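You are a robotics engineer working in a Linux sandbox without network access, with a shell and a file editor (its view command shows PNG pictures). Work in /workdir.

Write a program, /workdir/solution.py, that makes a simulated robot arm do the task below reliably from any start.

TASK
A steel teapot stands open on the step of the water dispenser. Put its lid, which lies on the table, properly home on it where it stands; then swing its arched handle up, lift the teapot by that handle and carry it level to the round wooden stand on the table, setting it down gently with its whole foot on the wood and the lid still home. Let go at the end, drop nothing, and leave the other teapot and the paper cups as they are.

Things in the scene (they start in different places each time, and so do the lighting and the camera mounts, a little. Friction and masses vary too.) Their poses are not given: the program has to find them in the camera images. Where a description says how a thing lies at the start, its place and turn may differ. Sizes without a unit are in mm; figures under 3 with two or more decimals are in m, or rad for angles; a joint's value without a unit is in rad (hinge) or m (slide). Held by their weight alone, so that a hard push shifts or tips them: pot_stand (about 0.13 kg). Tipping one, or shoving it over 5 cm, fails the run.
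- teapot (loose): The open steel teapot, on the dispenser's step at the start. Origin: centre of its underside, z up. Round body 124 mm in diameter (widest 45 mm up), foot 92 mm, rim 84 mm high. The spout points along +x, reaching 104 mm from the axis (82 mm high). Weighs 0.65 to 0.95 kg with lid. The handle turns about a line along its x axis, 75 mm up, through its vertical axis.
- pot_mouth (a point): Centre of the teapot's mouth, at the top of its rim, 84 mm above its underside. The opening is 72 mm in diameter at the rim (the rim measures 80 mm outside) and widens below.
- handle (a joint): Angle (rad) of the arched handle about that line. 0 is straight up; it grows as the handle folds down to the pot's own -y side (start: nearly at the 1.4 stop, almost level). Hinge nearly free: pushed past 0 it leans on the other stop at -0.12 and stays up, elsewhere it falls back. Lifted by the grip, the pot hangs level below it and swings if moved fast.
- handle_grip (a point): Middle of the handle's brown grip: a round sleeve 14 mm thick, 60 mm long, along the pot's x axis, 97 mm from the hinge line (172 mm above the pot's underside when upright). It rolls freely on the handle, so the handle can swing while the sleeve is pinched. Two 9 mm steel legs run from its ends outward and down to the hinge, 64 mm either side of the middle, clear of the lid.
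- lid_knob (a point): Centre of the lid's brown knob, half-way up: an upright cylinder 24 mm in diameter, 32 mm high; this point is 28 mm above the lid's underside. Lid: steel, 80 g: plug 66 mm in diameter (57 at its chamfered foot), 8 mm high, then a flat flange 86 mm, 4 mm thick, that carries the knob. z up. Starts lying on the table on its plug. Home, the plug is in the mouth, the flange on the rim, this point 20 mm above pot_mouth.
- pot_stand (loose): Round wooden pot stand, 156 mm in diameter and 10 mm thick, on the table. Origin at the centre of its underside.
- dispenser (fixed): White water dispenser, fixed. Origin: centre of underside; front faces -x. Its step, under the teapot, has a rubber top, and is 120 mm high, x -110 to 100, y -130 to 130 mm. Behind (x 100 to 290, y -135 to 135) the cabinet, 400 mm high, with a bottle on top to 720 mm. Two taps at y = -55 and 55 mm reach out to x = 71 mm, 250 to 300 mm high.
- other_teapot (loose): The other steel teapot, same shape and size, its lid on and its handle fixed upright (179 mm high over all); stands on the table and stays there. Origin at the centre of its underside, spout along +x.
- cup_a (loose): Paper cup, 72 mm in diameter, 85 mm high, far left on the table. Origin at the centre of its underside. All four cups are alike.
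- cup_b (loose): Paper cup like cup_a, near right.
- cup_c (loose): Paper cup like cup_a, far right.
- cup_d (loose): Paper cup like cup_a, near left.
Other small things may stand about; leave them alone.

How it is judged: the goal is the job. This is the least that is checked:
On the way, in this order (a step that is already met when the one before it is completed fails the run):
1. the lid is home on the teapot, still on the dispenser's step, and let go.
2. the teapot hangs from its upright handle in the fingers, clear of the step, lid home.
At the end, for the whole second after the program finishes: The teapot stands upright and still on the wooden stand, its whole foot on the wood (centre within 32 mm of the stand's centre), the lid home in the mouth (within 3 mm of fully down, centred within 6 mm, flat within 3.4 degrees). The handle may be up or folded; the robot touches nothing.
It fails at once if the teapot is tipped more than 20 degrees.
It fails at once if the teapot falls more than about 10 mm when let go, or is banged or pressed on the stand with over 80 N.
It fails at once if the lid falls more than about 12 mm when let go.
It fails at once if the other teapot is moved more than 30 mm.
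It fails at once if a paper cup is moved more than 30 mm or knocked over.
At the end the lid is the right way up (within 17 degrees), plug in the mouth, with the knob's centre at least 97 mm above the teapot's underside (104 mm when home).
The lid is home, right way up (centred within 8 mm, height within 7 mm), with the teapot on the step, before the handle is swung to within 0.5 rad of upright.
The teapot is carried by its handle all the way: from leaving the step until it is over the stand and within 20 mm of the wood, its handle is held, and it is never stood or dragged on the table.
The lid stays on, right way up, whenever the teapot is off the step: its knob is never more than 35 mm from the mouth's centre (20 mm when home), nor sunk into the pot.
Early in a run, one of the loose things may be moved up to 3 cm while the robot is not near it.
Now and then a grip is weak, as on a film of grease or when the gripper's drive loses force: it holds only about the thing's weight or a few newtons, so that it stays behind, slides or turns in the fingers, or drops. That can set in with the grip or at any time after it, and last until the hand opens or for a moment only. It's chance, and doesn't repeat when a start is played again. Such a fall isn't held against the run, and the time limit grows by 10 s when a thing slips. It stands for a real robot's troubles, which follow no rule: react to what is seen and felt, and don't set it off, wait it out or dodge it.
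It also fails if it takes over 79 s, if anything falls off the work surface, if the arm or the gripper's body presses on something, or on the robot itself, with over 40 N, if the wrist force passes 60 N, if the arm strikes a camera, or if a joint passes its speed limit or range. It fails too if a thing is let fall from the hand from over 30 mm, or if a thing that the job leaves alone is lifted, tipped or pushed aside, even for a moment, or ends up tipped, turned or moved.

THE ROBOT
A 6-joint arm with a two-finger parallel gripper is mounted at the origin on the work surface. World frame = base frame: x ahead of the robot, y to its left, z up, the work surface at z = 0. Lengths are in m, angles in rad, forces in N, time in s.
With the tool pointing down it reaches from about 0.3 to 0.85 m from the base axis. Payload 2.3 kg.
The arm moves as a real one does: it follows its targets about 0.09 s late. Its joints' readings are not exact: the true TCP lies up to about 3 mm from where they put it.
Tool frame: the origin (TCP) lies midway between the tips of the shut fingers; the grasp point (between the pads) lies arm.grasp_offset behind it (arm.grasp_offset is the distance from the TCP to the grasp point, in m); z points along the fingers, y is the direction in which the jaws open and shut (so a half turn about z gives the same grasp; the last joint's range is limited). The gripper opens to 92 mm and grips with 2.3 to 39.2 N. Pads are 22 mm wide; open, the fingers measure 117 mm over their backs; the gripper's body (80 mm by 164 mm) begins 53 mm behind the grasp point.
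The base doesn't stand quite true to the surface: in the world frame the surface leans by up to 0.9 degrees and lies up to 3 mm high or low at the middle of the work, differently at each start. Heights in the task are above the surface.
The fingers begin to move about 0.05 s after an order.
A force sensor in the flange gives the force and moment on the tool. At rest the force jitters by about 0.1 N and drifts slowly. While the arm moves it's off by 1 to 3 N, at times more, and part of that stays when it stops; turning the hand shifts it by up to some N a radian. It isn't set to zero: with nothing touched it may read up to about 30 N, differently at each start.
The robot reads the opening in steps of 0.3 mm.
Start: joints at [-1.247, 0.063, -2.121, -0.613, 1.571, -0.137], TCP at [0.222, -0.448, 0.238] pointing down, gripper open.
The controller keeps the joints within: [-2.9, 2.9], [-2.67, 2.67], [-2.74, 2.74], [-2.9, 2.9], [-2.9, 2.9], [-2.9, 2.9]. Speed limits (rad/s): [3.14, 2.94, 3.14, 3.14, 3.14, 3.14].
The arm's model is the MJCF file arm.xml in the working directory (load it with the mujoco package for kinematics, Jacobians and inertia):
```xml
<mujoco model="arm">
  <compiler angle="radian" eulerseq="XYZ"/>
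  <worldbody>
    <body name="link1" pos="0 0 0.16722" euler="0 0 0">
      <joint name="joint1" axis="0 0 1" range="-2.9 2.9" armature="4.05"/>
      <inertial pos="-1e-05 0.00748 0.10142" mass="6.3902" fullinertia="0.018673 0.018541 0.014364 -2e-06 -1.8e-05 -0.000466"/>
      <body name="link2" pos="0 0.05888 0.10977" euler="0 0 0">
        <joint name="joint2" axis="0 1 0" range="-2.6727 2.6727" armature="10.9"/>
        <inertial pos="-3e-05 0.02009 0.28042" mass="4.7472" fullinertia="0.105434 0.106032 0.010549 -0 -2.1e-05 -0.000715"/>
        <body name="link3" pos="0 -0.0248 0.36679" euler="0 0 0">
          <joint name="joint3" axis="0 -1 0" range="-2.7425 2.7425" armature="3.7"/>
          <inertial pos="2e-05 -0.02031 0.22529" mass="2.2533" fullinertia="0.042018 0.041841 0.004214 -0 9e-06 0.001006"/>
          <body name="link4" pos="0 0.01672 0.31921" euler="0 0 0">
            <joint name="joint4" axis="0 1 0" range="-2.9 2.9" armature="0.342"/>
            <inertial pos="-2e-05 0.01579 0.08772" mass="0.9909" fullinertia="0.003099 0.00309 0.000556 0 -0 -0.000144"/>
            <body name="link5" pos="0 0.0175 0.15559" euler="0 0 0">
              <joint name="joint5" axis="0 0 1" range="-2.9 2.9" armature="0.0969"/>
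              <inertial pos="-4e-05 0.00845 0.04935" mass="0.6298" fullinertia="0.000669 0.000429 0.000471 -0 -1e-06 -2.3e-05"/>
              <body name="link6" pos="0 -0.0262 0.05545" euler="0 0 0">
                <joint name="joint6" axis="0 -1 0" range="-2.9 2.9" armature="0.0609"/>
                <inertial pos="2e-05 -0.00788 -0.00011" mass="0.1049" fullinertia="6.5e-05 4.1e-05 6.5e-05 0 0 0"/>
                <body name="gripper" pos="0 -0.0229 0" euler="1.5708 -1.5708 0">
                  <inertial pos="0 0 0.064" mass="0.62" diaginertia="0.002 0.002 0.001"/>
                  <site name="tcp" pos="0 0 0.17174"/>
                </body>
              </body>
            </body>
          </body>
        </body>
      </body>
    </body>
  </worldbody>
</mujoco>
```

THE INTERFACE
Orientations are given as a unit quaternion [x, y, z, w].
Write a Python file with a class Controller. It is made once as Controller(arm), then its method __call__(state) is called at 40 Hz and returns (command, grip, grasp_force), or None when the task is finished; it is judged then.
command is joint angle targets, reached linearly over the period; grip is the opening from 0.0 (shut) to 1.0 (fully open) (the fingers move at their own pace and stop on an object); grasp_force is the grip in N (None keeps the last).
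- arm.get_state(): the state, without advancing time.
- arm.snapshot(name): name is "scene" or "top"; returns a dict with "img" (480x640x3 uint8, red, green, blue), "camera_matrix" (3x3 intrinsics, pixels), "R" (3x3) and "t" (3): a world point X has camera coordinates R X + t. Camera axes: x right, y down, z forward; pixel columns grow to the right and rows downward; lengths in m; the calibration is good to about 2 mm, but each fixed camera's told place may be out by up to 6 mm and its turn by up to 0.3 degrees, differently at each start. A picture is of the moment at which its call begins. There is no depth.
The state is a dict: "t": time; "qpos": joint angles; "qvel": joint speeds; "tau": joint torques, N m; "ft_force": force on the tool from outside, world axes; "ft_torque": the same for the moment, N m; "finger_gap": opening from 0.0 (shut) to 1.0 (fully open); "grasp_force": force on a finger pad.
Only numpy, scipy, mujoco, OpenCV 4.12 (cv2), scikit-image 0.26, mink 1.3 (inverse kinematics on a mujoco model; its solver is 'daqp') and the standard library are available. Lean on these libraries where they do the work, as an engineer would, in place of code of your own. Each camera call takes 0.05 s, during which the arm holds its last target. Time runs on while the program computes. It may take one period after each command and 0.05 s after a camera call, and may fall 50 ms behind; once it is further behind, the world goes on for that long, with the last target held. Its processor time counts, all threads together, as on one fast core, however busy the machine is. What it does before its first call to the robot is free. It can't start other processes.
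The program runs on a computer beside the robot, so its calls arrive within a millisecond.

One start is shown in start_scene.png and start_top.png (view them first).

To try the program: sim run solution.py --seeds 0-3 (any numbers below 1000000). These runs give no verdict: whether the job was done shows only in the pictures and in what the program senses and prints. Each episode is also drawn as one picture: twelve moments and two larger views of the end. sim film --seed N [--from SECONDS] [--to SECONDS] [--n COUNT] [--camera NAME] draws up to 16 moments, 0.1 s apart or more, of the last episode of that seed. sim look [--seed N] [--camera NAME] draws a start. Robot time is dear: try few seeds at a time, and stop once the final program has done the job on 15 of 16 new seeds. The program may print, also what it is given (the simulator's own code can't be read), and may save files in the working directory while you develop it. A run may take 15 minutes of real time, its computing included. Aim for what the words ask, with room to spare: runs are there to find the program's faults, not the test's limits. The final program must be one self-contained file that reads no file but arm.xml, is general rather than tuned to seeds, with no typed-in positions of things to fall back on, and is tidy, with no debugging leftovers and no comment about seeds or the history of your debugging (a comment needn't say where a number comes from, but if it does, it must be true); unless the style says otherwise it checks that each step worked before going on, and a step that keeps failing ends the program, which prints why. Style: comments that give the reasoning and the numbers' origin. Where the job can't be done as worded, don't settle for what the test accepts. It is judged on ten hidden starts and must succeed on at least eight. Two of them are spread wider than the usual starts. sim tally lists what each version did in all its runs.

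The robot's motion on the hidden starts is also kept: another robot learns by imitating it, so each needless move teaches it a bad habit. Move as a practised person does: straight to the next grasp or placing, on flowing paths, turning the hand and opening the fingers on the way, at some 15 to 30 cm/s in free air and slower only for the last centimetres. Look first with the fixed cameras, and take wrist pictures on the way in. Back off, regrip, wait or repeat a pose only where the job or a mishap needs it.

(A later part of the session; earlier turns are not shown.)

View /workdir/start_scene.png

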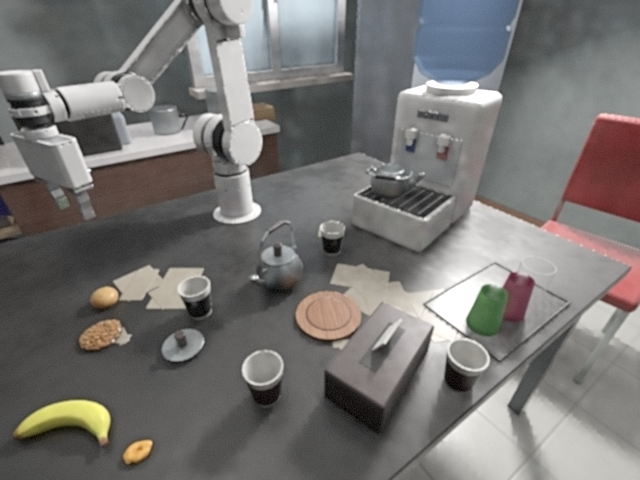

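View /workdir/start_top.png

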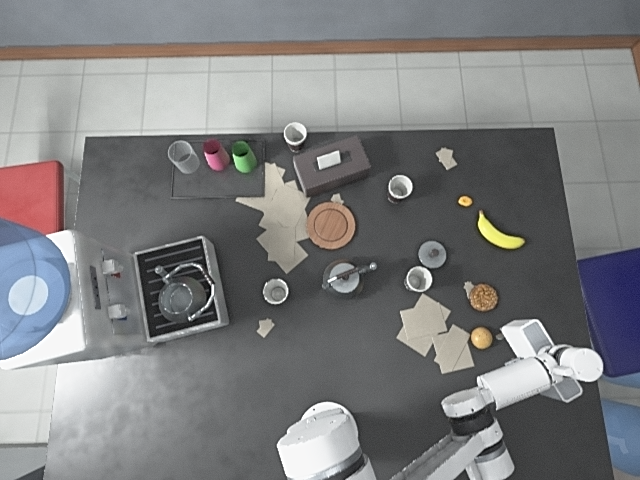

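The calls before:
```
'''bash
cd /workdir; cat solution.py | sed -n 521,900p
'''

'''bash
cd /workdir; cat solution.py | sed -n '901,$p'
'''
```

```text
    axis = hand_rotation(path)[:, :, 2]
    wrist = path[:, :3] - 0.209 * axis
    left = rot_z(first_joint(wrist))[:, :, 1]
    back = np.cross(left, axis)
    back /= np.linalg.norm(back, axis=1, keepdims=True)
    return np.stack([wrist + length * back + offset for length in (0.07, 0.14, 0.21)
                     for offset in (-0.04 * UP, 0.04 * left, -0.04 * left)], 1)


def clearance(solids, path, load=()):
    """Least distance from hand, forearm and load to the solids, at each pose of a path."""
    path = np.asarray(path)
    points = np.concatenate([hand_points(path, load), forearm_points(path)], 1)
    x, y, z = points.astype(np.float32).transpose(2, 0, 1)
    least = np.full(len(path), np.inf)
    for cx, cy, yaw, half_x, half_y, radius, low, high in np.array(solids, np.float32):
        c, s = np.cos(yaw), np.sin(yaw)
        u = np.abs(c * (x - cx) + s * (y - cy)) - half_x
        v = np.abs(c * (y - cy) - s * (x - cx)) - half_y
        aside = np.sqrt(u.clip(0) ** 2 + v.clip(0) ** 2) + np.maximum(u, v).clip(None, 0) - radius
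        above = np.maximum(low - z, z - high)
        distance = (np.sqrt(aside.clip(0) ** 2 + above.clip(0) ** 2)
                    + np.maximum(aside, above).clip(None, 0))
        least = np.minimum(least, distance.min(1))
    return least


def trajectory(start, legs, blend=(0.25, 0.15)):
    """One pose per period along legs of (pose, speed). Moving averages over the `blend`
    times round the corners and ease the start and the stop."""
    poses = np.array([start] + [pose for pose, _ in legs])
    steps = np.diff(poses, axis=0)
    lengths = np.maximum(np.linalg.norm(steps[:, :3], axis=1), TURN_ARM * np.abs(steps[:, 3:]).max(1))
    times = np.r_[0, np.cumsum(lengths / [speed for _, speed in legs] + 1e-6)]
    kernel = np.convolve(*[np.full(n, 1 / n) for n in np.round(np.divide(blend, DT)).astype(int)])
    pad = (len(kernel) - 1) * DT
    ticks = np.arange(DT - pad, times[-1] + pad + DT, DT)
    return np.stack([np.convolve(np.interp(ticks, times, axis), kernel, "valid")
                     for axis in poses.T], 1)


def plan(solids, start, leave, arrive, load=(), speed=FREE_SPEED, blend=(0.25, 0.15)):
    """The quickest clear trajectory that begins with the legs `leave` and ends with the legs
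    `arrive`, out of a family of arches between the two."""
    a, b = leave[-1][0] if leave else start, arrive[0][0]
    inner = min(INNER_RADIUS, np.hypot(*a[:2]), np.hypot(*b[:2]))
    paths = []
    for height, rise, fall in itertools.product(np.arange(0, 0.25, 0.03), (0.3, 0.1, 0), (0.3, 0.1, 0)):
        vias = [a + rise * (b - a), b + fall * (a - b)]
        for via in vias:
            via[2] = max(via[2], min(a[2], b[2]) + height)
        vias = np.linspace(*vias, 5)
        vias[:, :2] *= np.maximum(1, inner / np.linalg.norm(vias[:, :2], axis=1, keepdims=True))
        paths.append(trajectory(start, leave + [(via, speed) for via in vias] + arrive, blend))
    best = (-np.inf, None)
    for path in sorted(paths, key=len):
        probes = path[::3]
        # Near an end, where room may be short, the path must gain room as it draws away.
        needed = [room + 0.4 * np.linalg.norm(probes[:, :2] - end[:2], axis=1) - 0.004
                  for room, end in zip(clearance(solids, path[[0, -1]], load), (start, path[-1]))]
        spare = (clearance(solids, probes, load) - np.minimum(MARGIN, np.minimum(*needed))).min()
        if spare >= 0:
            return path
        best = max(best, (spare, path), key=lambda entry: entry[0])
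    if best[0] < -0.015:
        raise GiveUp("there is no clear way for the hand")
    return best[1]


# ----------------------------------------------------------------------------------------
# What is where
# ----------------------------------------------------------------------------------------

class Scene:
    """The things' poses, kept up to date from the two cameras."""

    def __init__(self, arm, kinematics):
        self.arm, self.kinematics = arm, kinematics
        self.cameras = {}       # corrected (R, t) by camera name
        self.things = {}        # pose by name
        self.angle = FOLDED     # of the teapot's handle
        self.lid_home = False

    def look(self, camera, hide_robot=True):
        """A picture, and the robot's state at its moment."""
        state = self.arm.get_state()
        view = View(self.arm.snapshot(camera))
        view.R, view.t = self.cameras.get(camera, (view.R, view.t))
        view.state = state
        if hide_robot:
            self.hide_robot(view)
        return view

    def hide_robot(self, view):
        for part in self.kinematics.parts(view.state):
            view.hide(part)

    def outline(self, name):
        if name == "pot":
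            return pot_outline(self.angle, self.lid_home)
        return {"step": MAT, "stand": STAND, "lid": LID, "other": POT_LID}.get(name, CUP)

    def on_table(self, pose, height=0.0):
        return np.r_[pose[:2], self.table @ (1, *pose[:2]) + height, pose[3]]

    def sight_hand(self, top):
        """A point of the hand as the joints put it, and the pixel at which it is seen."""
        outline, centre = self.kinematics.hand_outline(top, top.state["qpos"])
        shift, score = top.sight(outline, np.r_[centre, 0], 4 if self.cameras else 8)
        return centre, top.project(centre) + (shift if score > 0.3 else 0)

    def survey(self):
        """Find everything, and calibrate the cameras on it."""
        top, side = views = self.look("top", False), self.look("scene", False)
        step = find_dispenser(top, side)
        pot, score = find_pot(top, self.outline("pot"), step + (0, 0, STEP_Z, 0), 0.08)
        if score < 0.3:
            raise GiveUp("there is no open teapot on the step")
        cups = [pose for score, pose in find_round(top, side, CUP, [pot]) if score > 0.6]
        stands = [pose for score, pose in find_round(top, side, STAND, keep=2) if score > 0.5]
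        # The loose lid and the other teapot's lid resemble each other: choose them as a pair.
        lids, others = (find_lids(top, side, z, cups + [pot]) for z in (0.0, HOME_Z))
        pairs = [(s + t, lid, other) for s, lid in lids for t, other in others
                 if np.linalg.norm(lid[:2] - other[:2]) > 0.08]
        if not pairs or not stands:
            raise GiveUp("the lid, the stand and the other teapot are not all to be seen")
        _, lid, other = max(pairs, key=lambda pair: pair[0])
        found = {"step": step, "pot": pot, "stand": stands[0], "lid": lid, "other": other}
        found.update({f"cup {i}": cup for i, cup in enumerate(cups)})
        box, score = find_box(top, side)
        self.box = box if score > 0.3 else None

        marks, spots, scores = [], {}, {}
        for name, pose in found.items():
            outline = self.outline(name)
            point = pose[:3] + outline[0].points[0, 2] * UP
            spots[name] = top.project(point), point[2]
            shift, scores[name] = side.sight(outline, pose, 7)
            if scores[name] > 0.3:
                marks.append((point, (top.project(point), side.project(point) + shift)))
        self.lid_shows_from_side = scores["lid"] > 0.4
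        cameras, self.table = calibrate(views, marks, self.sight_hand(top))
        self.cameras = dict(zip(("top", "scene"), cameras))
        top.R, top.t = cameras[0]
        self.top_eye = top.eye
        for name, pose in found.items():
            pixel, height = spots[name]
            point = top.at_height(pixel, self.on_table(pose, height)[2])
            self.things[name] = self.on_table(np.r_[point, pose[3]], pose[2])

    def update(self, view, names, least_share=0.6):
        """Follow things that were moved up to 3 cm, and say whether any was. A thing that
        is hidden, or fits no better elsewhere, stays where it was last seen."""
        any_moved = False
        for name in names:
            outline, pose = self.outline(name), self.things[name]
            if view.share_in_view(outline, pose) < least_share:
                continue
            here = view.score(outline, around(pose, 0.002, 0.001)).max()
            found, there = view.fit(outline, pose, 0.036, 0.03 if name == "pot" else 0)
            if there > max(here + 0.1, 0.25):
                self.things[name], any_moved = found, True
        return any_moved

    def bystanders(self):
        return [name for name in self.things if name not in ("step", "pot", "lid")]

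    def support_height(self, xy):
        """Height of what lies under a place: the step, the stand or the table."""
        step, stand = self.things["step"], self.things["stand"]
        if np.all(np.abs((xy - step[:2]) @ rot_z(step[3])[:2, :2]) < (0.105, 0.13)):
            return STEP_Z
        return STAND_Z if np.linalg.norm(xy - stand[:2]) < 0.07 else 0.0

    def find_again(self, pot_near):
        """After a mishap: find the teapot, the state of its handle, and the lid.
        Returns what is missing, if anything."""
        top, side = self.look("top"), self.look("scene")
        self.update(top, self.bystanders())
        fits = []
        for height, angle, lidded in itertools.product((0, STEP_Z), (FOLDED, LEANING), (False, True)):
            outline = pot_outline(angle, lidded)
            pose, score = find_pot(top, outline, self.on_table(pot_near, height), 0.07)
            support = self.support_height(pose[:2])
            if abs(support - height) < 0.05:
                pose, score = top.fit(outline, self.on_table(pose, support), 0.006, 0.03)
                fits.append((score + 0.5 * side.score(outline, around(pose, 0.003)).max(), pose, angle))
        score, pot, self.angle = max(fits, key=lambda fit: fit[0], default=(0, None, 0))
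        if score < 0.42:
            return "the teapot is not to be seen standing upright"
        self.things["pot"] = pot

        loose = []
        others = [self.things[name] for name in self.bystanders() if name != "stand"] + [pot]
        for height in (0.0, STEP_Z):
            for score, pose in find_lids(top, side, self.on_table(pot, height)[2], others):
                support = self.support_height(pose[:2])
                pose, above = top.fit(LID, self.on_table(pose, support), 0.006)
                if abs(support - height) < 0.05 and above > 0.45:
                    loose.append((score, pose))
        score, loose_lid = max(loose, key=lambda entry: entry[0], default=(0, None))
        # The bare rim is a circle much like the flange, but a bright ring with no knob in it.
        lid, _ = top.fit(LID[:1], pot + (0, 0, HOME_Z, 0), 0.04)
        lidded = (top.score(LID[1:], around(lid, 0.003)).max()
                  - top.score(RIM, around(lid - (0, 0, HOME_Z, 0), 0.003, 0.0015)).max())
        if score > (1.6 if lidded > 0.22 else 0):
            self.things["lid"], self.lid_home = loose_lid, False
        elif lidded > 0.22:
            self.things["lid"], self.lid_home = lid, np.linalg.norm(lid[:2] - pot[:2]) < LID_PLAY
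        else:
            return "the lid is not to be seen lying knob up"
        return None

    def solids(self, with_pot=True, with_lid=False):
        """Everything tall enough to be in the way. The bottle's radius and the tissue that
        sticks out of its box were measured in the pictures."""
        step = self.things["step"]
        solids = [solid(step, (0, 0), (0.105, 0.13), z=(0, STEP_Z)),
                  solid(step, (0.2, 0), (0.095, 0.135), z=(0, 0.4)),
                  solid(step, (0.0905, 0), (0.0145, 0.07), z=(0.25, 0.3)),
                  solid(step, (0.2, 0), radius=0.12, z=(0.42, 0.72))]
        # The other teapot counts as if its spout and handle pointed every way at once.
        solids += [solid(self.things["other"], (0, 0), radius=0.104, z=(0, 0.092)),
                   solid(self.things["other"], (0, 0), radius=0.066, z=(0, 0.179))]
        solids += [solid(pose, (0, 0), radius=0.036, z=(0, CUP_Z))
                   for name, pose in self.things.items() if name.startswith("cup")]
        if self.box is not None:
            solids += [solid(self.box, (0, 0), BOX[:2] / 2, z=(0, BOX[2])),
                       solid(self.box, (0, 0), (0.05, 0.02), z=(0, BOX[2] + 0.04))]
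        if with_pot:
            pot, (_, grip_y, grip_z) = self.things["pot"], grip_point(self.angle)
            solids += [solid(pot, (0, 0), radius=0.062, z=(0, RIM_Z)),
                       solid(pot, (0.07, 0), (0.024, 0), 0.01, (0, 0.092)),
                       solid(pot, (0, grip_y), (0.055, 0), 0.012, (0, grip_z + 0.007))]
        if with_lid:
            solids += [solid(self.things["pot"], (0, 0), radius=0.012, z=(0, HOME_Z + 0.044)),
                       solid(self.things["pot"], (0, 0), radius=0.043, z=(0, HOME_Z + FLANGE_Z))]
        return solids


# ----------------------------------------------------------------------------------------
# The job. Each step is a generator that yields one hand pose per period.
# ----------------------------------------------------------------------------------------

Part = namedtuple("Part", "name width force")
KNOB = Part("the lid's knob", 0.024, 20.0)
SLEEVE = Part("the handle's grip", 0.014, 39.0)   # all the gripper has, for up to 9.3 N of teapot
# The knob (12 to 44 mm up) is taken high, which keeps the gripper's body above the cups.
KNOB_GRASP = 0.035
HELD_LID = cylinder((0, 0, -KNOB_GRASP), (0, 0, FLANGE_Z - KNOB_GRASP), 0.043)
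HOVER = 0.04          # at this height the top camera tells the held lid's edge from the rim
PART_OPEN = 0.044     # clears knob and sleeve, and fits between the folded grip and the lid
CREEP = 0.015         # into a contact: the arm's 0.09 s lag then overruns by under 1.5 mm
CARRY_SPEED = 0.22
# The teapot hangs about 0.13 m under the grip, a pendulum of 0.7 s. A moving average over
# one such period leaves nothing in the motion that could set it swinging.
CARRY_BLEND = (0.7, 0.25)
HALF_TURNS = np.pi * np.arange(-3, 4)
TRIES = 4


class Mishap(Exception):
    """A step went wrong in a way that another try may mend."""


def wrist_allows(point, yaws):
    """The yaws that keep the last joint 0.25 rad inside its range of 2.9. With the tool down
    it turns by the first joint's angle less the yaw."""
    return yaws[np.abs(first_joint(point) - yaws) < 2.65]


def beyond(value, limit):
    """The part of a value that lies outside +-limit."""
    return value - np.clip(value, -limit, limit)


class Controller:
    def __init__(self, arm):
        self.kinematics = Kinematics(arm.grasp_offset)
        self.scene = Scene(arm, self.kinematics)
        self.opening, self.squeeze = FULL_GAP, KNOB.force
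        self.forces = deque(maxlen=6)
        self.step = np.zeros(6)    # the last period's change of pose
        self.bias = np.zeros(3)    # the hand as seen, less the hand as the joints put it
        self.held, self.carrying = None, False
        self.job = self.run()

    def __call__(self, state):
        self.state = state
        self.forces.append(state["ft_force"])
        try:
            pose = next(self.job)
            self.step, self.pose = pose - self.pose, pose
            return self.kinematics.solve(pose), self.opening / FULL_GAP, self.squeeze
        except GiveUp as reason:
            print(f"Stopped: {reason}.")
        except StopIteration:
            pass
        return None

    def run(self):
        self.kinematics.ordered.update(self.state["qpos"])
        point, R = self.kinematics.frame(self.state["qpos"])
        self.pose = np.r_[point, np.arctan2(R[1, 0], R[0, 0]), 0.0, 0.0]
        self.scene.survey()
        for tries_left in reversed(range(TRIES)):
            try:
                went_down = True
                if not self.scene.lid_home:
                    yield from self.fetch_lid()
                    went_down = yield from self.seat_lid()
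                yield from self.move_teapot(went_down)
                return
            except Mishap as mishap:
                print(f"At {self.state['t']:.1f} s: {mishap}.")
                yield from self.stand_back()
                if self.job_done():
                    return
                if not tries_left:
                    raise GiveUp(f"{TRIES} tries failed, the last because {mishap}") from None

    # Senses and simple moves

    @property
    def gap(self):
        return self.state["finger_gap"] * FULL_GAP

    @property
    def force(self):
        return self.state["ft_force"]

    @property
    def actual(self):
        """The pose that the lagging arm has reached."""
        return np.r_[self.kinematics.frame(self.state["qpos"])[0], self.pose[3:]]

    def follow(self, path, until=lambda: False):
        """Go along a path, minding what is held, until told to stop; returns whether it was."""
        for pose in path:
            yield pose
            if self.held and abs(self.gap - self.held.width) > self.held.width / 2:
                raise Mishap(f"{self.held.name} slipped from the fingers")
            # The sensor's offset wanders as the hand turns, so a bump is a sudden change.
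            if not self.held and np.linalg.norm(self.force - self.forces[0]) > 15:
                yield self.actual
                self.step = np.zeros(6)
                raise Mishap("the hand bumped into something")
            if until():
                return True
        return False

    def wait(self, until, seconds):
        """Stand still until something is so, at most for a time; returns whether it was."""
        return until() or (yield from self.follow([self.pose] * round(seconds / DT), until))

    def grip(self, part):
        """Shut the fingers on a part, and give the pads' force time to build."""
        self.opening, self.squeeze = 0.0, part.force
        yield from self.wait(lambda: self.state["grasp_force"] > 0.7 * part.force
                             or self.gap < part.width / 2, 0.6)
        yield from self.hold(0.05)
        if abs(self.gap - part.width) > 0.004:
            raise Mishap(f"{part.name} is not between the fingers")
        self.held = part

    def lift(self, base, path, first_try=None):
        """Take the held thing up a path from `base`, as far as it is over its own place;
        returns the rest of the path. If the pads' force fails until then, put the thing back
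        and grip it afresh. Later there is nowhere nearer to put it than where it is going."""
        part = self.held
        away = np.linalg.norm(path[:, :2] - base[:2], axis=1) > 0.03
        clear = np.argmax(away | (path[:, 2] >= min(path[:, 2].max(), base[2] + 0.08)))

        def weak():
            return self.state["grasp_force"] < 0.5 * part.force
        for attempt in [path if first_try is None else first_try] + [path] * (TRIES - 1):
            if not weak() and not (yield from self.follow(attempt[:clear], weak)):
                return path[clear:]
            print(f"At {self.state['t']:.1f} s: the grip on {part.name} is weak.")
            yield from self.follow(self.braking())
```

```text
            # It may have slid down in the fingers, so feel for its support.
            legs = [(moved(base, 0.01 * UP), 0.08)] if self.pose[2] > base[2] + 0.01 else []
            yield from self.follow(trajectory(self.pose, legs + [(base, 0.025)], (0.1, 0.1)),
                                   lambda: self.force[2] - self.rest[2] > 3)
            yield from self.let_go(part.width + 0.016)
            yield from self.follow(trajectory(self.pose, [(base, 0.08)], (0.1, 0.1)))
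            yield from self.grip(part)
        raise GiveUp(f"the grip on {part.name} stays weak")

    def hold(self, seconds):
        for _ in range(round(seconds / DT)):
            yield self.pose

    def braking(self):
        """The poses that bring the present motion gently to rest."""
        return self.pose + np.outer(np.cumsum(np.linspace(0.85, 0, 7)), self.step)

    def let_go(self, opening=PART_OPEN):
        self.opening, self.held = opening, None
        for _ in range(round(1.5 / DT)):
            yield self.pose
            if self.gap > opening - 0.006:
                self.forces.extend([self.force] * 6)   # the load that came off is no bump
                return
        raise GiveUp("the fingers do not open")

    def best_reachable(self, poses, merits, path_of=lambda pose: [pose]):
        for pose in poses[np.argsort(-merits)]:
            if all(map(self.kinematics.reaches, path_of(pose))):
                return pose
        raise GiveUp("the place is out of the arm's reach")

    def choose_yaw(self, point, yaws, liked, pitch=0.0, load=(), with_pot=False):
        """The hand pose at a point with enough room, and then the least turning from the
        `liked` yaws; a radian of turning is thought worth 4 mm of room."""
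        yaws = wrist_allows(point, yaws)
        poses = np.array([(*point, yaw, 0.0, pitch) for yaw in yaws])
        room = clearance(self.scene.solids(with_pot), poses, load)
        turning = np.linalg.norm(yaws[:, None] - liked, axis=1)
        return self.best_reachable(poses, np.minimum(room, MARGIN) - 0.004 * turning)

    def handle_yaw(self):
        """The nearest yaw that has the pads along the sleeve, all through the swing."""
        pot = self.scene.things["pot"]
        yaws = pot[3] + HALF_TURNS
        for angle in (self.scene.angle, 0.0):
            yaws = wrist_allows(place(grip_point(angle), pot), yaws)
        return yaws[np.argmin(np.abs(yaws - self.pose[3]))]

    # The lid

    def seat_pose(self):
        """The hand with the lid home. Jaws along the cabinet's front keep the gripper's long
        side away from the taps. Of the two ways round, the one nearer the handle's yaw puts
        the turning on the long way here."""
        things = self.scene.things
        return self.choose_yaw(things["pot"][:3] + (HOME_Z + KNOB_GRASP) * UP,
                               things["step"][3] + HALF_TURNS, [self.pose[3]] + 2 * [self.handle_yaw()])

    def fetch_lid(self):
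        scene = self.scene
        self.opening, self.squeeze = KNOB.width + 0.034, KNOB.force
        path = self.path_to_lid(self.pose)
        # Look once more on the way in, as late as may be, in case the lid was moved: from the
        # side, or, if it is hidden there, from above just before the hand covers it.
        if scene.lid_shows_from_side:
            camera, due = "scene", np.linalg.norm(path[:, :3] - path[-1, :3], axis=1) < 0.065
        else:
            lid = scene.things["lid"][:3]
            sight = (scene.top_eye - lid) / np.linalg.norm(scene.top_eye - lid)
            off_sight = np.linalg.norm(np.cross(hand_points(path) - lid, sight), axis=2)
            camera, due = "top", off_sight.min(1) < 0.025
        path, last_stretch = np.split(path, [np.argmax(due)])
        yield from self.follow(path)
        if scene.update(scene.look(camera), ["lid"], least_share=0.3):
            # Steer over without stopping: the new path starts while the old one runs out.
            braking = self.braking()
            last_stretch = self.path_to_lid(braking[-1])
            last_stretch[:len(braking)] += braking - braking[-1]
        yield from self.follow(last_stretch)

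    def path_to_lid(self, start):
        grasp = self.choose_yaw(self.scene.things["lid"][:3] + KNOB_GRASP * UP,
                                np.arange(-3.5, 3.5, 0.1), [start[3], self.seat_pose()[3]],
                                with_pot=True)
        # From 4 cm up the fingertips are 2 cm over the knob; below that the way is straight down.
        above = np.clip(start[2] - grasp[2], 0.04, 0.06)
        return plan(self.scene.solids(), start, [],
                    [(moved(grasp, above * UP), FREE_SPEED), (moved(grasp, 0.02 * UP), 0.2),
                     (grasp, 0.08)])

    def seat_lid(self):
        scene = self.scene
        # Looking and planning fill the time that the fingers take to shut.
        self.opening, self.rest = 0.0, np.mean(self.forces, 0)
        yield self.pose
        scene.update(scene.look("top"), ["pot"] + scene.bystanders())
        hover = moved(self.seat_pose(), HOVER * UP)
        path = plan(scene.solids(), self.pose, [(moved(self.pose, 0.04 * UP), 0.15)],
                    [(moved(hover, 0.015 * UP), FREE_SPEED), (hover, 0.12)], HELD_LID)
        yield from self.grip(KNOB)
        path = yield from self.lift(self.pose, path)
        yield from self.follow(path)
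        seat = self.aim_lid()
        yield from self.lower_lid(seat)
        went_down = abs(self.pose[2] - seat[2]) < PLUG_H / 2
        yield from self.let_go()
        return went_down

    def aim_lid(self):
        """The hand pose that puts the lid home. Lid and mouth are measured in one picture,
        so the errors of the camera and of the joints drop out."""
        scene = self.scene
        top = scene.look("top", hide_robot=False)
        centre, pixel = scene.sight_hand(top)
        self.bias = top.at_height(pixel, centre[2]) - centre
        scene.hide_robot(top)
        # The jaws have centred the knob between them; it can be off only along the pads.
        point, R = self.kinematics.frame(top.state["qpos"])
        offsets = self.bias + block((-0.01, -0.001, 0), (0.01, 0.001, 0), (41, 3, 1)) @ R.T
        scores = top.score(LID[:1], np.c_[point - KNOB_GRASP * UP + offsets, np.zeros(len(offsets))])
        offset = offsets[scores.argmax()] if scores.max() > 0.1 else self.bias
        top.hide(1.1 * HELD_LID + point + offset)
        scene.update(top, ["pot"], least_share=0.25)
        return moved(self.seat_pose(), -offset)

    def lower_lid(self, seat):
        """Lower the lid until it rests on something level, following its chamfer."""
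        rest = np.mean(self.forces, 0)

        def touching():
            push = self.force - rest
            return push[2] > 3 or np.linalg.norm(push[:2]) > 4   # above the jitter in motion
        legs = [(moved(seat, 0.025 * UP), 0.08), (moved(seat, (PLUG_H + 0.002) * UP), 0.08)]
        for _ in range(5):
            path = trajectory(self.pose, legs + [(moved(seat, -0.010 * UP), CREEP)], (0.15, 0.1))
            if not (yield from self.follow(path, touching)):
                return
            yield self.actual
            yield from self.hold(0.1)
            push = self.force - rest
            aside = np.linalg.norm(push[:2])
            if push[2] > 1.5 and aside < 0.5 * push[2]:
                return
            # The plug's chamfer is on the rim, and pushes toward the middle of the mouth.
            if aside > 1.5:
                shift = np.r_[0.002 * push[:2] / aside, 0]
                seat = moved(seat, shift)
                yield from self.follow(trajectory(self.pose, [(moved(self.pose, shift), 0.04)], (0.05, 0.05)))
                yield from self.hold(0.075)
            legs = []

    def check_lid_home(self, top, went_down):
        """A lid left on the rim lies off centre by more than its play in the mouth, and then
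        fits clearly better there. The hand may hide most of it; if it was not felt to go
        down all the way, that will not do, and it must be seen in its place."""
        scene = self.scene
        places = around(scene.things["pot"] + (0, 0, HOME_Z, 0), 0.015, 0.001)
        scores = top.score(LID[:1], places)
        at_home = scores[np.linalg.norm(places[:, :2] - scene.things["pot"][:2], axis=1) < LID_PLAY].max()
        scene.lid_home = scores.max() < at_home + 0.08 and (went_down or at_home > 0.3)
        if not scene.lid_home:
            raise Mishap("the lid does not look home")

    # The teapot

    def swing_poses(self):
        """Hand poses that take the grip from where it lies to upright. The sleeve rolls, so the
        hand keeps one attitude, tilted no further than cabinet, taps and lid demand."""
        scene, pot = self.scene, self.scene.things["pot"]
        points = place([grip_point(a) for a in np.linspace(scene.angle, 0, 13)], pot) - self.bias
        yaw = self.handle_yaw()
        outward = np.cos(yaw - pot[3])   # the sign of a lean to the side the handle folds to
        attitudes = np.array([(0, 0, 0, yaw, outward * lean, pitch)
                              for lean in np.arange(-0.3, 0.61, 0.15)
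                              for pitch in np.arange(-0.8, 0.81, 0.2)])

        def arc(attitude):
            # 2 mm deeper than the pads' middle leaves more pad under the hanging sleeve.
            return withdrawn(attitude, -0.002) + np.pad(points, ((0, 0), (0, 3)))

        def tight_spots(attitude):
            poses = arc(attitude)
            return [withdrawn(poses[0], 0.045), *poses[::4], moved(poses[-1], 0.04 * UP)]
        spots = np.array([tight_spots(attitude) for attitude in attitudes])
        room = clearance(scene.solids(False, True), spots.reshape(-1, 6)).reshape(len(spots), -1)
        tilt = np.linalg.norm(attitudes[:, 4:] * (1, 1.3), axis=1)   # pitch stays to the end
        merits = np.minimum(room.min(1), 0.015) - 0.01 * tilt
        return arc(self.best_reachable(attitudes, merits, tight_spots))

    def move_teapot(self, lid_went_down):
        scene = self.scene
        # Coming straight from the lid, the way begins with a rise off its knob.
        leave = [] if scene.lid_home else [(moved(self.pose, 0.045 * UP), 0.15)]
        arc = self.swing_poses()
        path = plan(scene.solids(not leave, True), self.pose, leave,
                    [(withdrawn(arc[0], 0.045), 0.22), (arc[0], 0.1)], speed=0.22)
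        yield from self.follow(path)

        # Looking and planning fill the time that the fingers take to close in.
        self.opening = SLEEVE.width + 0.012
        yield self.pose
        top = scene.look("top")
        if not scene.lid_home:
            self.check_lid_home(top, lid_went_down)
        scene.update(top, scene.bystanders())
        if top.share_in_view(STAND, scene.things["stand"]) < 0.6:
            scene.update(scene.look("scene"), ["stand"])
        carry, down = self.path_to_stand(arc[-1])
        yield from self.pinch_sleeve()
        carry = yield from self.swing_and_lift(arc, carry)
        yield from self.carry(carry, down)

        # Lean the handle on its stop, so that it stays up and does not crash down.
        heading = scene.things["pot"][3] + down[3] - arc[0, 3]
        scene.things["pot"] = np.r_[scene.things["stand"][:3] + STAND_Z * UP, heading]
        scene.angle = LEANING
        lean = rot_z(heading) @ (grip_point(0.8 * LEANING) - grip_point(0))
        yield from self.follow(trajectory(self.pose, [(moved(self.pose, lean), 0.05)], (0.1, 0.1)))
        yield from self.let_go()
        yield from self.follow(trajectory(self.pose, [(withdrawn(self.pose, 0.06), 0.2)]))
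        self.check_on_stand()

    def path_to_stand(self, upright):
        """The carry from the upright handle on, and the pose at which the foot meets the wood.
        The hand sheds its lean on the way, but keeps its pitch, which would tilt the teapot."""
        scene = self.scene
        load = POT @ rot_z(scene.things["pot"][3] - upright[3]).T - grip_point(0)
        down = self.choose_yaw(scene.things["stand"][:3] + STAND_Z * UP + grip_point(0) - 0.002 * UP,
                               upright[3] + np.arange(-3, 3.1, 0.2), [upright[3]], upright[5], load)
        path = plan(scene.solids(False), upright, [(moved(upright, 0.035 * UP), 0.08)],
                    [(moved(down, 0.05 * UP), CARRY_SPEED), (moved(down, 0.007 * UP), 0.1),
                     (moved(down, -0.015 * UP), CREEP)], load, CARRY_SPEED, CARRY_BLEND)
        return path, down

    def pinch_sleeve(self):
        """Shut slowly, and centre the hand on the sleeve when one finger meets it first:
        some 4 N sideways there would tip the teapot."""
        yield from self.wait(lambda: self.gap < self.opening + 0.003, 0.5)
        self.rest, jaws = self.force, hand_rotation(self.pose)[:, 1]
        self.squeeze, centred = 5.0, None
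        while self.opening > SLEEVE.width:
            self.opening -= 0.04 * DT
            yield self.pose
            push = (self.force - self.rest) @ jaws
            if centred is None and abs(push) > 1.2:
                self.opening = self.gap
                centred = moved(self.pose, np.sign(push) * (self.gap - SLEEVE.width) / 2 * jaws)
                yield from trajectory(self.pose, [(centred, 0.04)], (0.05, 0.05))
        yield from self.grip(SLEEVE)

    def swing_and_lift(self, arc, carry):
        """Swing the handle up and run on into the lift; returns what is left of the carry."""
        hinge = arc[-1, :3] - HANDLE_R * UP
        give = self.pose[:3] - arc[0, :3]
        swing = trajectory(arc[0], [(pose, 0.14) for pose in arc[1:]])
        overlap = min(round(0.35 / DT), len(swing))
        for pose in swing[:-overlap]:
            # The arc is known to a few mm only: give way along the handle to any force
            # beyond the sensor's error in motion.
            radial = (pose[:3] - hinge) / HANDLE_R
            give = give + 2.5e-5 * np.clip(beyond((self.force - self.rest) @ radial, 2.0), -5, 5) * radial
            yield from self.follow([moved(pose, give)])
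        carry = moved(carry, give)
        flowing = carry.copy()
        flowing[:overlap] += swing[-overlap:] - arc[-1]
        return (yield from self.lift(moved(arc[-1], give), carry, flowing))

    def carry(self, path, down):
        """Carry the teapot and set it down, until the stand has taken the weight."""
        self.carrying = True
        lowering = np.flatnonzero(np.linalg.norm(path[:, :3] - down[:3], axis=1) > 0.04).max(initial=0)
        weight = self.rest[2] - np.mean(self.forces, 0)[2]
        if weight < 2:   # the lightest teapot weighs 6.4 N; the sensor may be 3 N or more out
            raise Mishap("the teapot did not come up with the handle")
        yield from self.follow(path[:lowering])
        hanging, floor, path = np.mean(self.forces, 0)[2], path[-1], path[lowering:]
        weight = max(weight, 6.4)
        while (yield from self.follow(path, lambda: self.force[2] - hanging > 0.6 * weight)):
            yield (self.pose + self.actual) / 2
            yield from self.hold(0.075)
            # A slip in the fingers eases the load too, but only for a moment.
            if self.force[2] - hanging > 0.4 * weight:
                return
            path = trajectory(self.pose, [(floor, CREEP)], (0.1, 0.1))
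        raise Mishap("the teapot met no stand")

    def check_on_stand(self):
        """The arm covers the teapot from above, so look from the side: a lid at its proper
        height over the stand means an upright teapot under it."""
        scene = self.scene
        side = scene.look("scene")
        scene.update(side, ["stand"])
        scene.things["pot"], score = side.fit(POT_LID, scene.things["pot"], 0.02)
        if score < 0.4 or not self.job_done():
            raise Mishap("the teapot does not look right on the stand")

    def job_done(self):
        """The foot is wholly on the wood within 32 mm; 5 mm of that are kept for error."""
        things = self.scene.things
        return self.scene.lid_home and np.linalg.norm(things["pot"][:2] - things["stand"][:2]) < 0.027

    def stand_back(self):
        """After a mishap: let go, take the arm out of the top camera's way, and look."""
        scene = self.scene
        pot_near = np.r_[self.pose[:3], 0] if self.carrying else scene.things["pot"]
        self.carrying = False
        yield from self.braking()
        yield from self.let_go()
        leave = withdrawn(self.pose, 0.05)
        radius, bearing = np.hypot(*leave[:2]), np.arctan2(leave[1], leave[0])
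        for distance, legs in ((0.24, [(leave, 0.2)]), (0.5, [])):
            # Round the base toward the start, away from the dispenser.
            turn = max(bearing - distance / radius, -1.3)
            point = np.r_[np.clip(radius, 0.45, 0.65) * rot_z(turn)[:2, 0], max(leave[2], 0.25)]
            aside = self.choose_yaw(point, leave[3] + np.arange(-1.5, 1.6, 0.25), [leave[3]])
            yield from self.follow(plan(scene.solids(), self.pose, legs, [(aside, FREE_SPEED)]))
            missing = scene.find_again(pot_near)
            if not missing:
                break
        else:
            raise GiveUp(missing)
        if not scene.lid_home and scene.angle == LEANING:
            raise GiveUp("the lid is off and the raised handle bars the way to the mouth")
```

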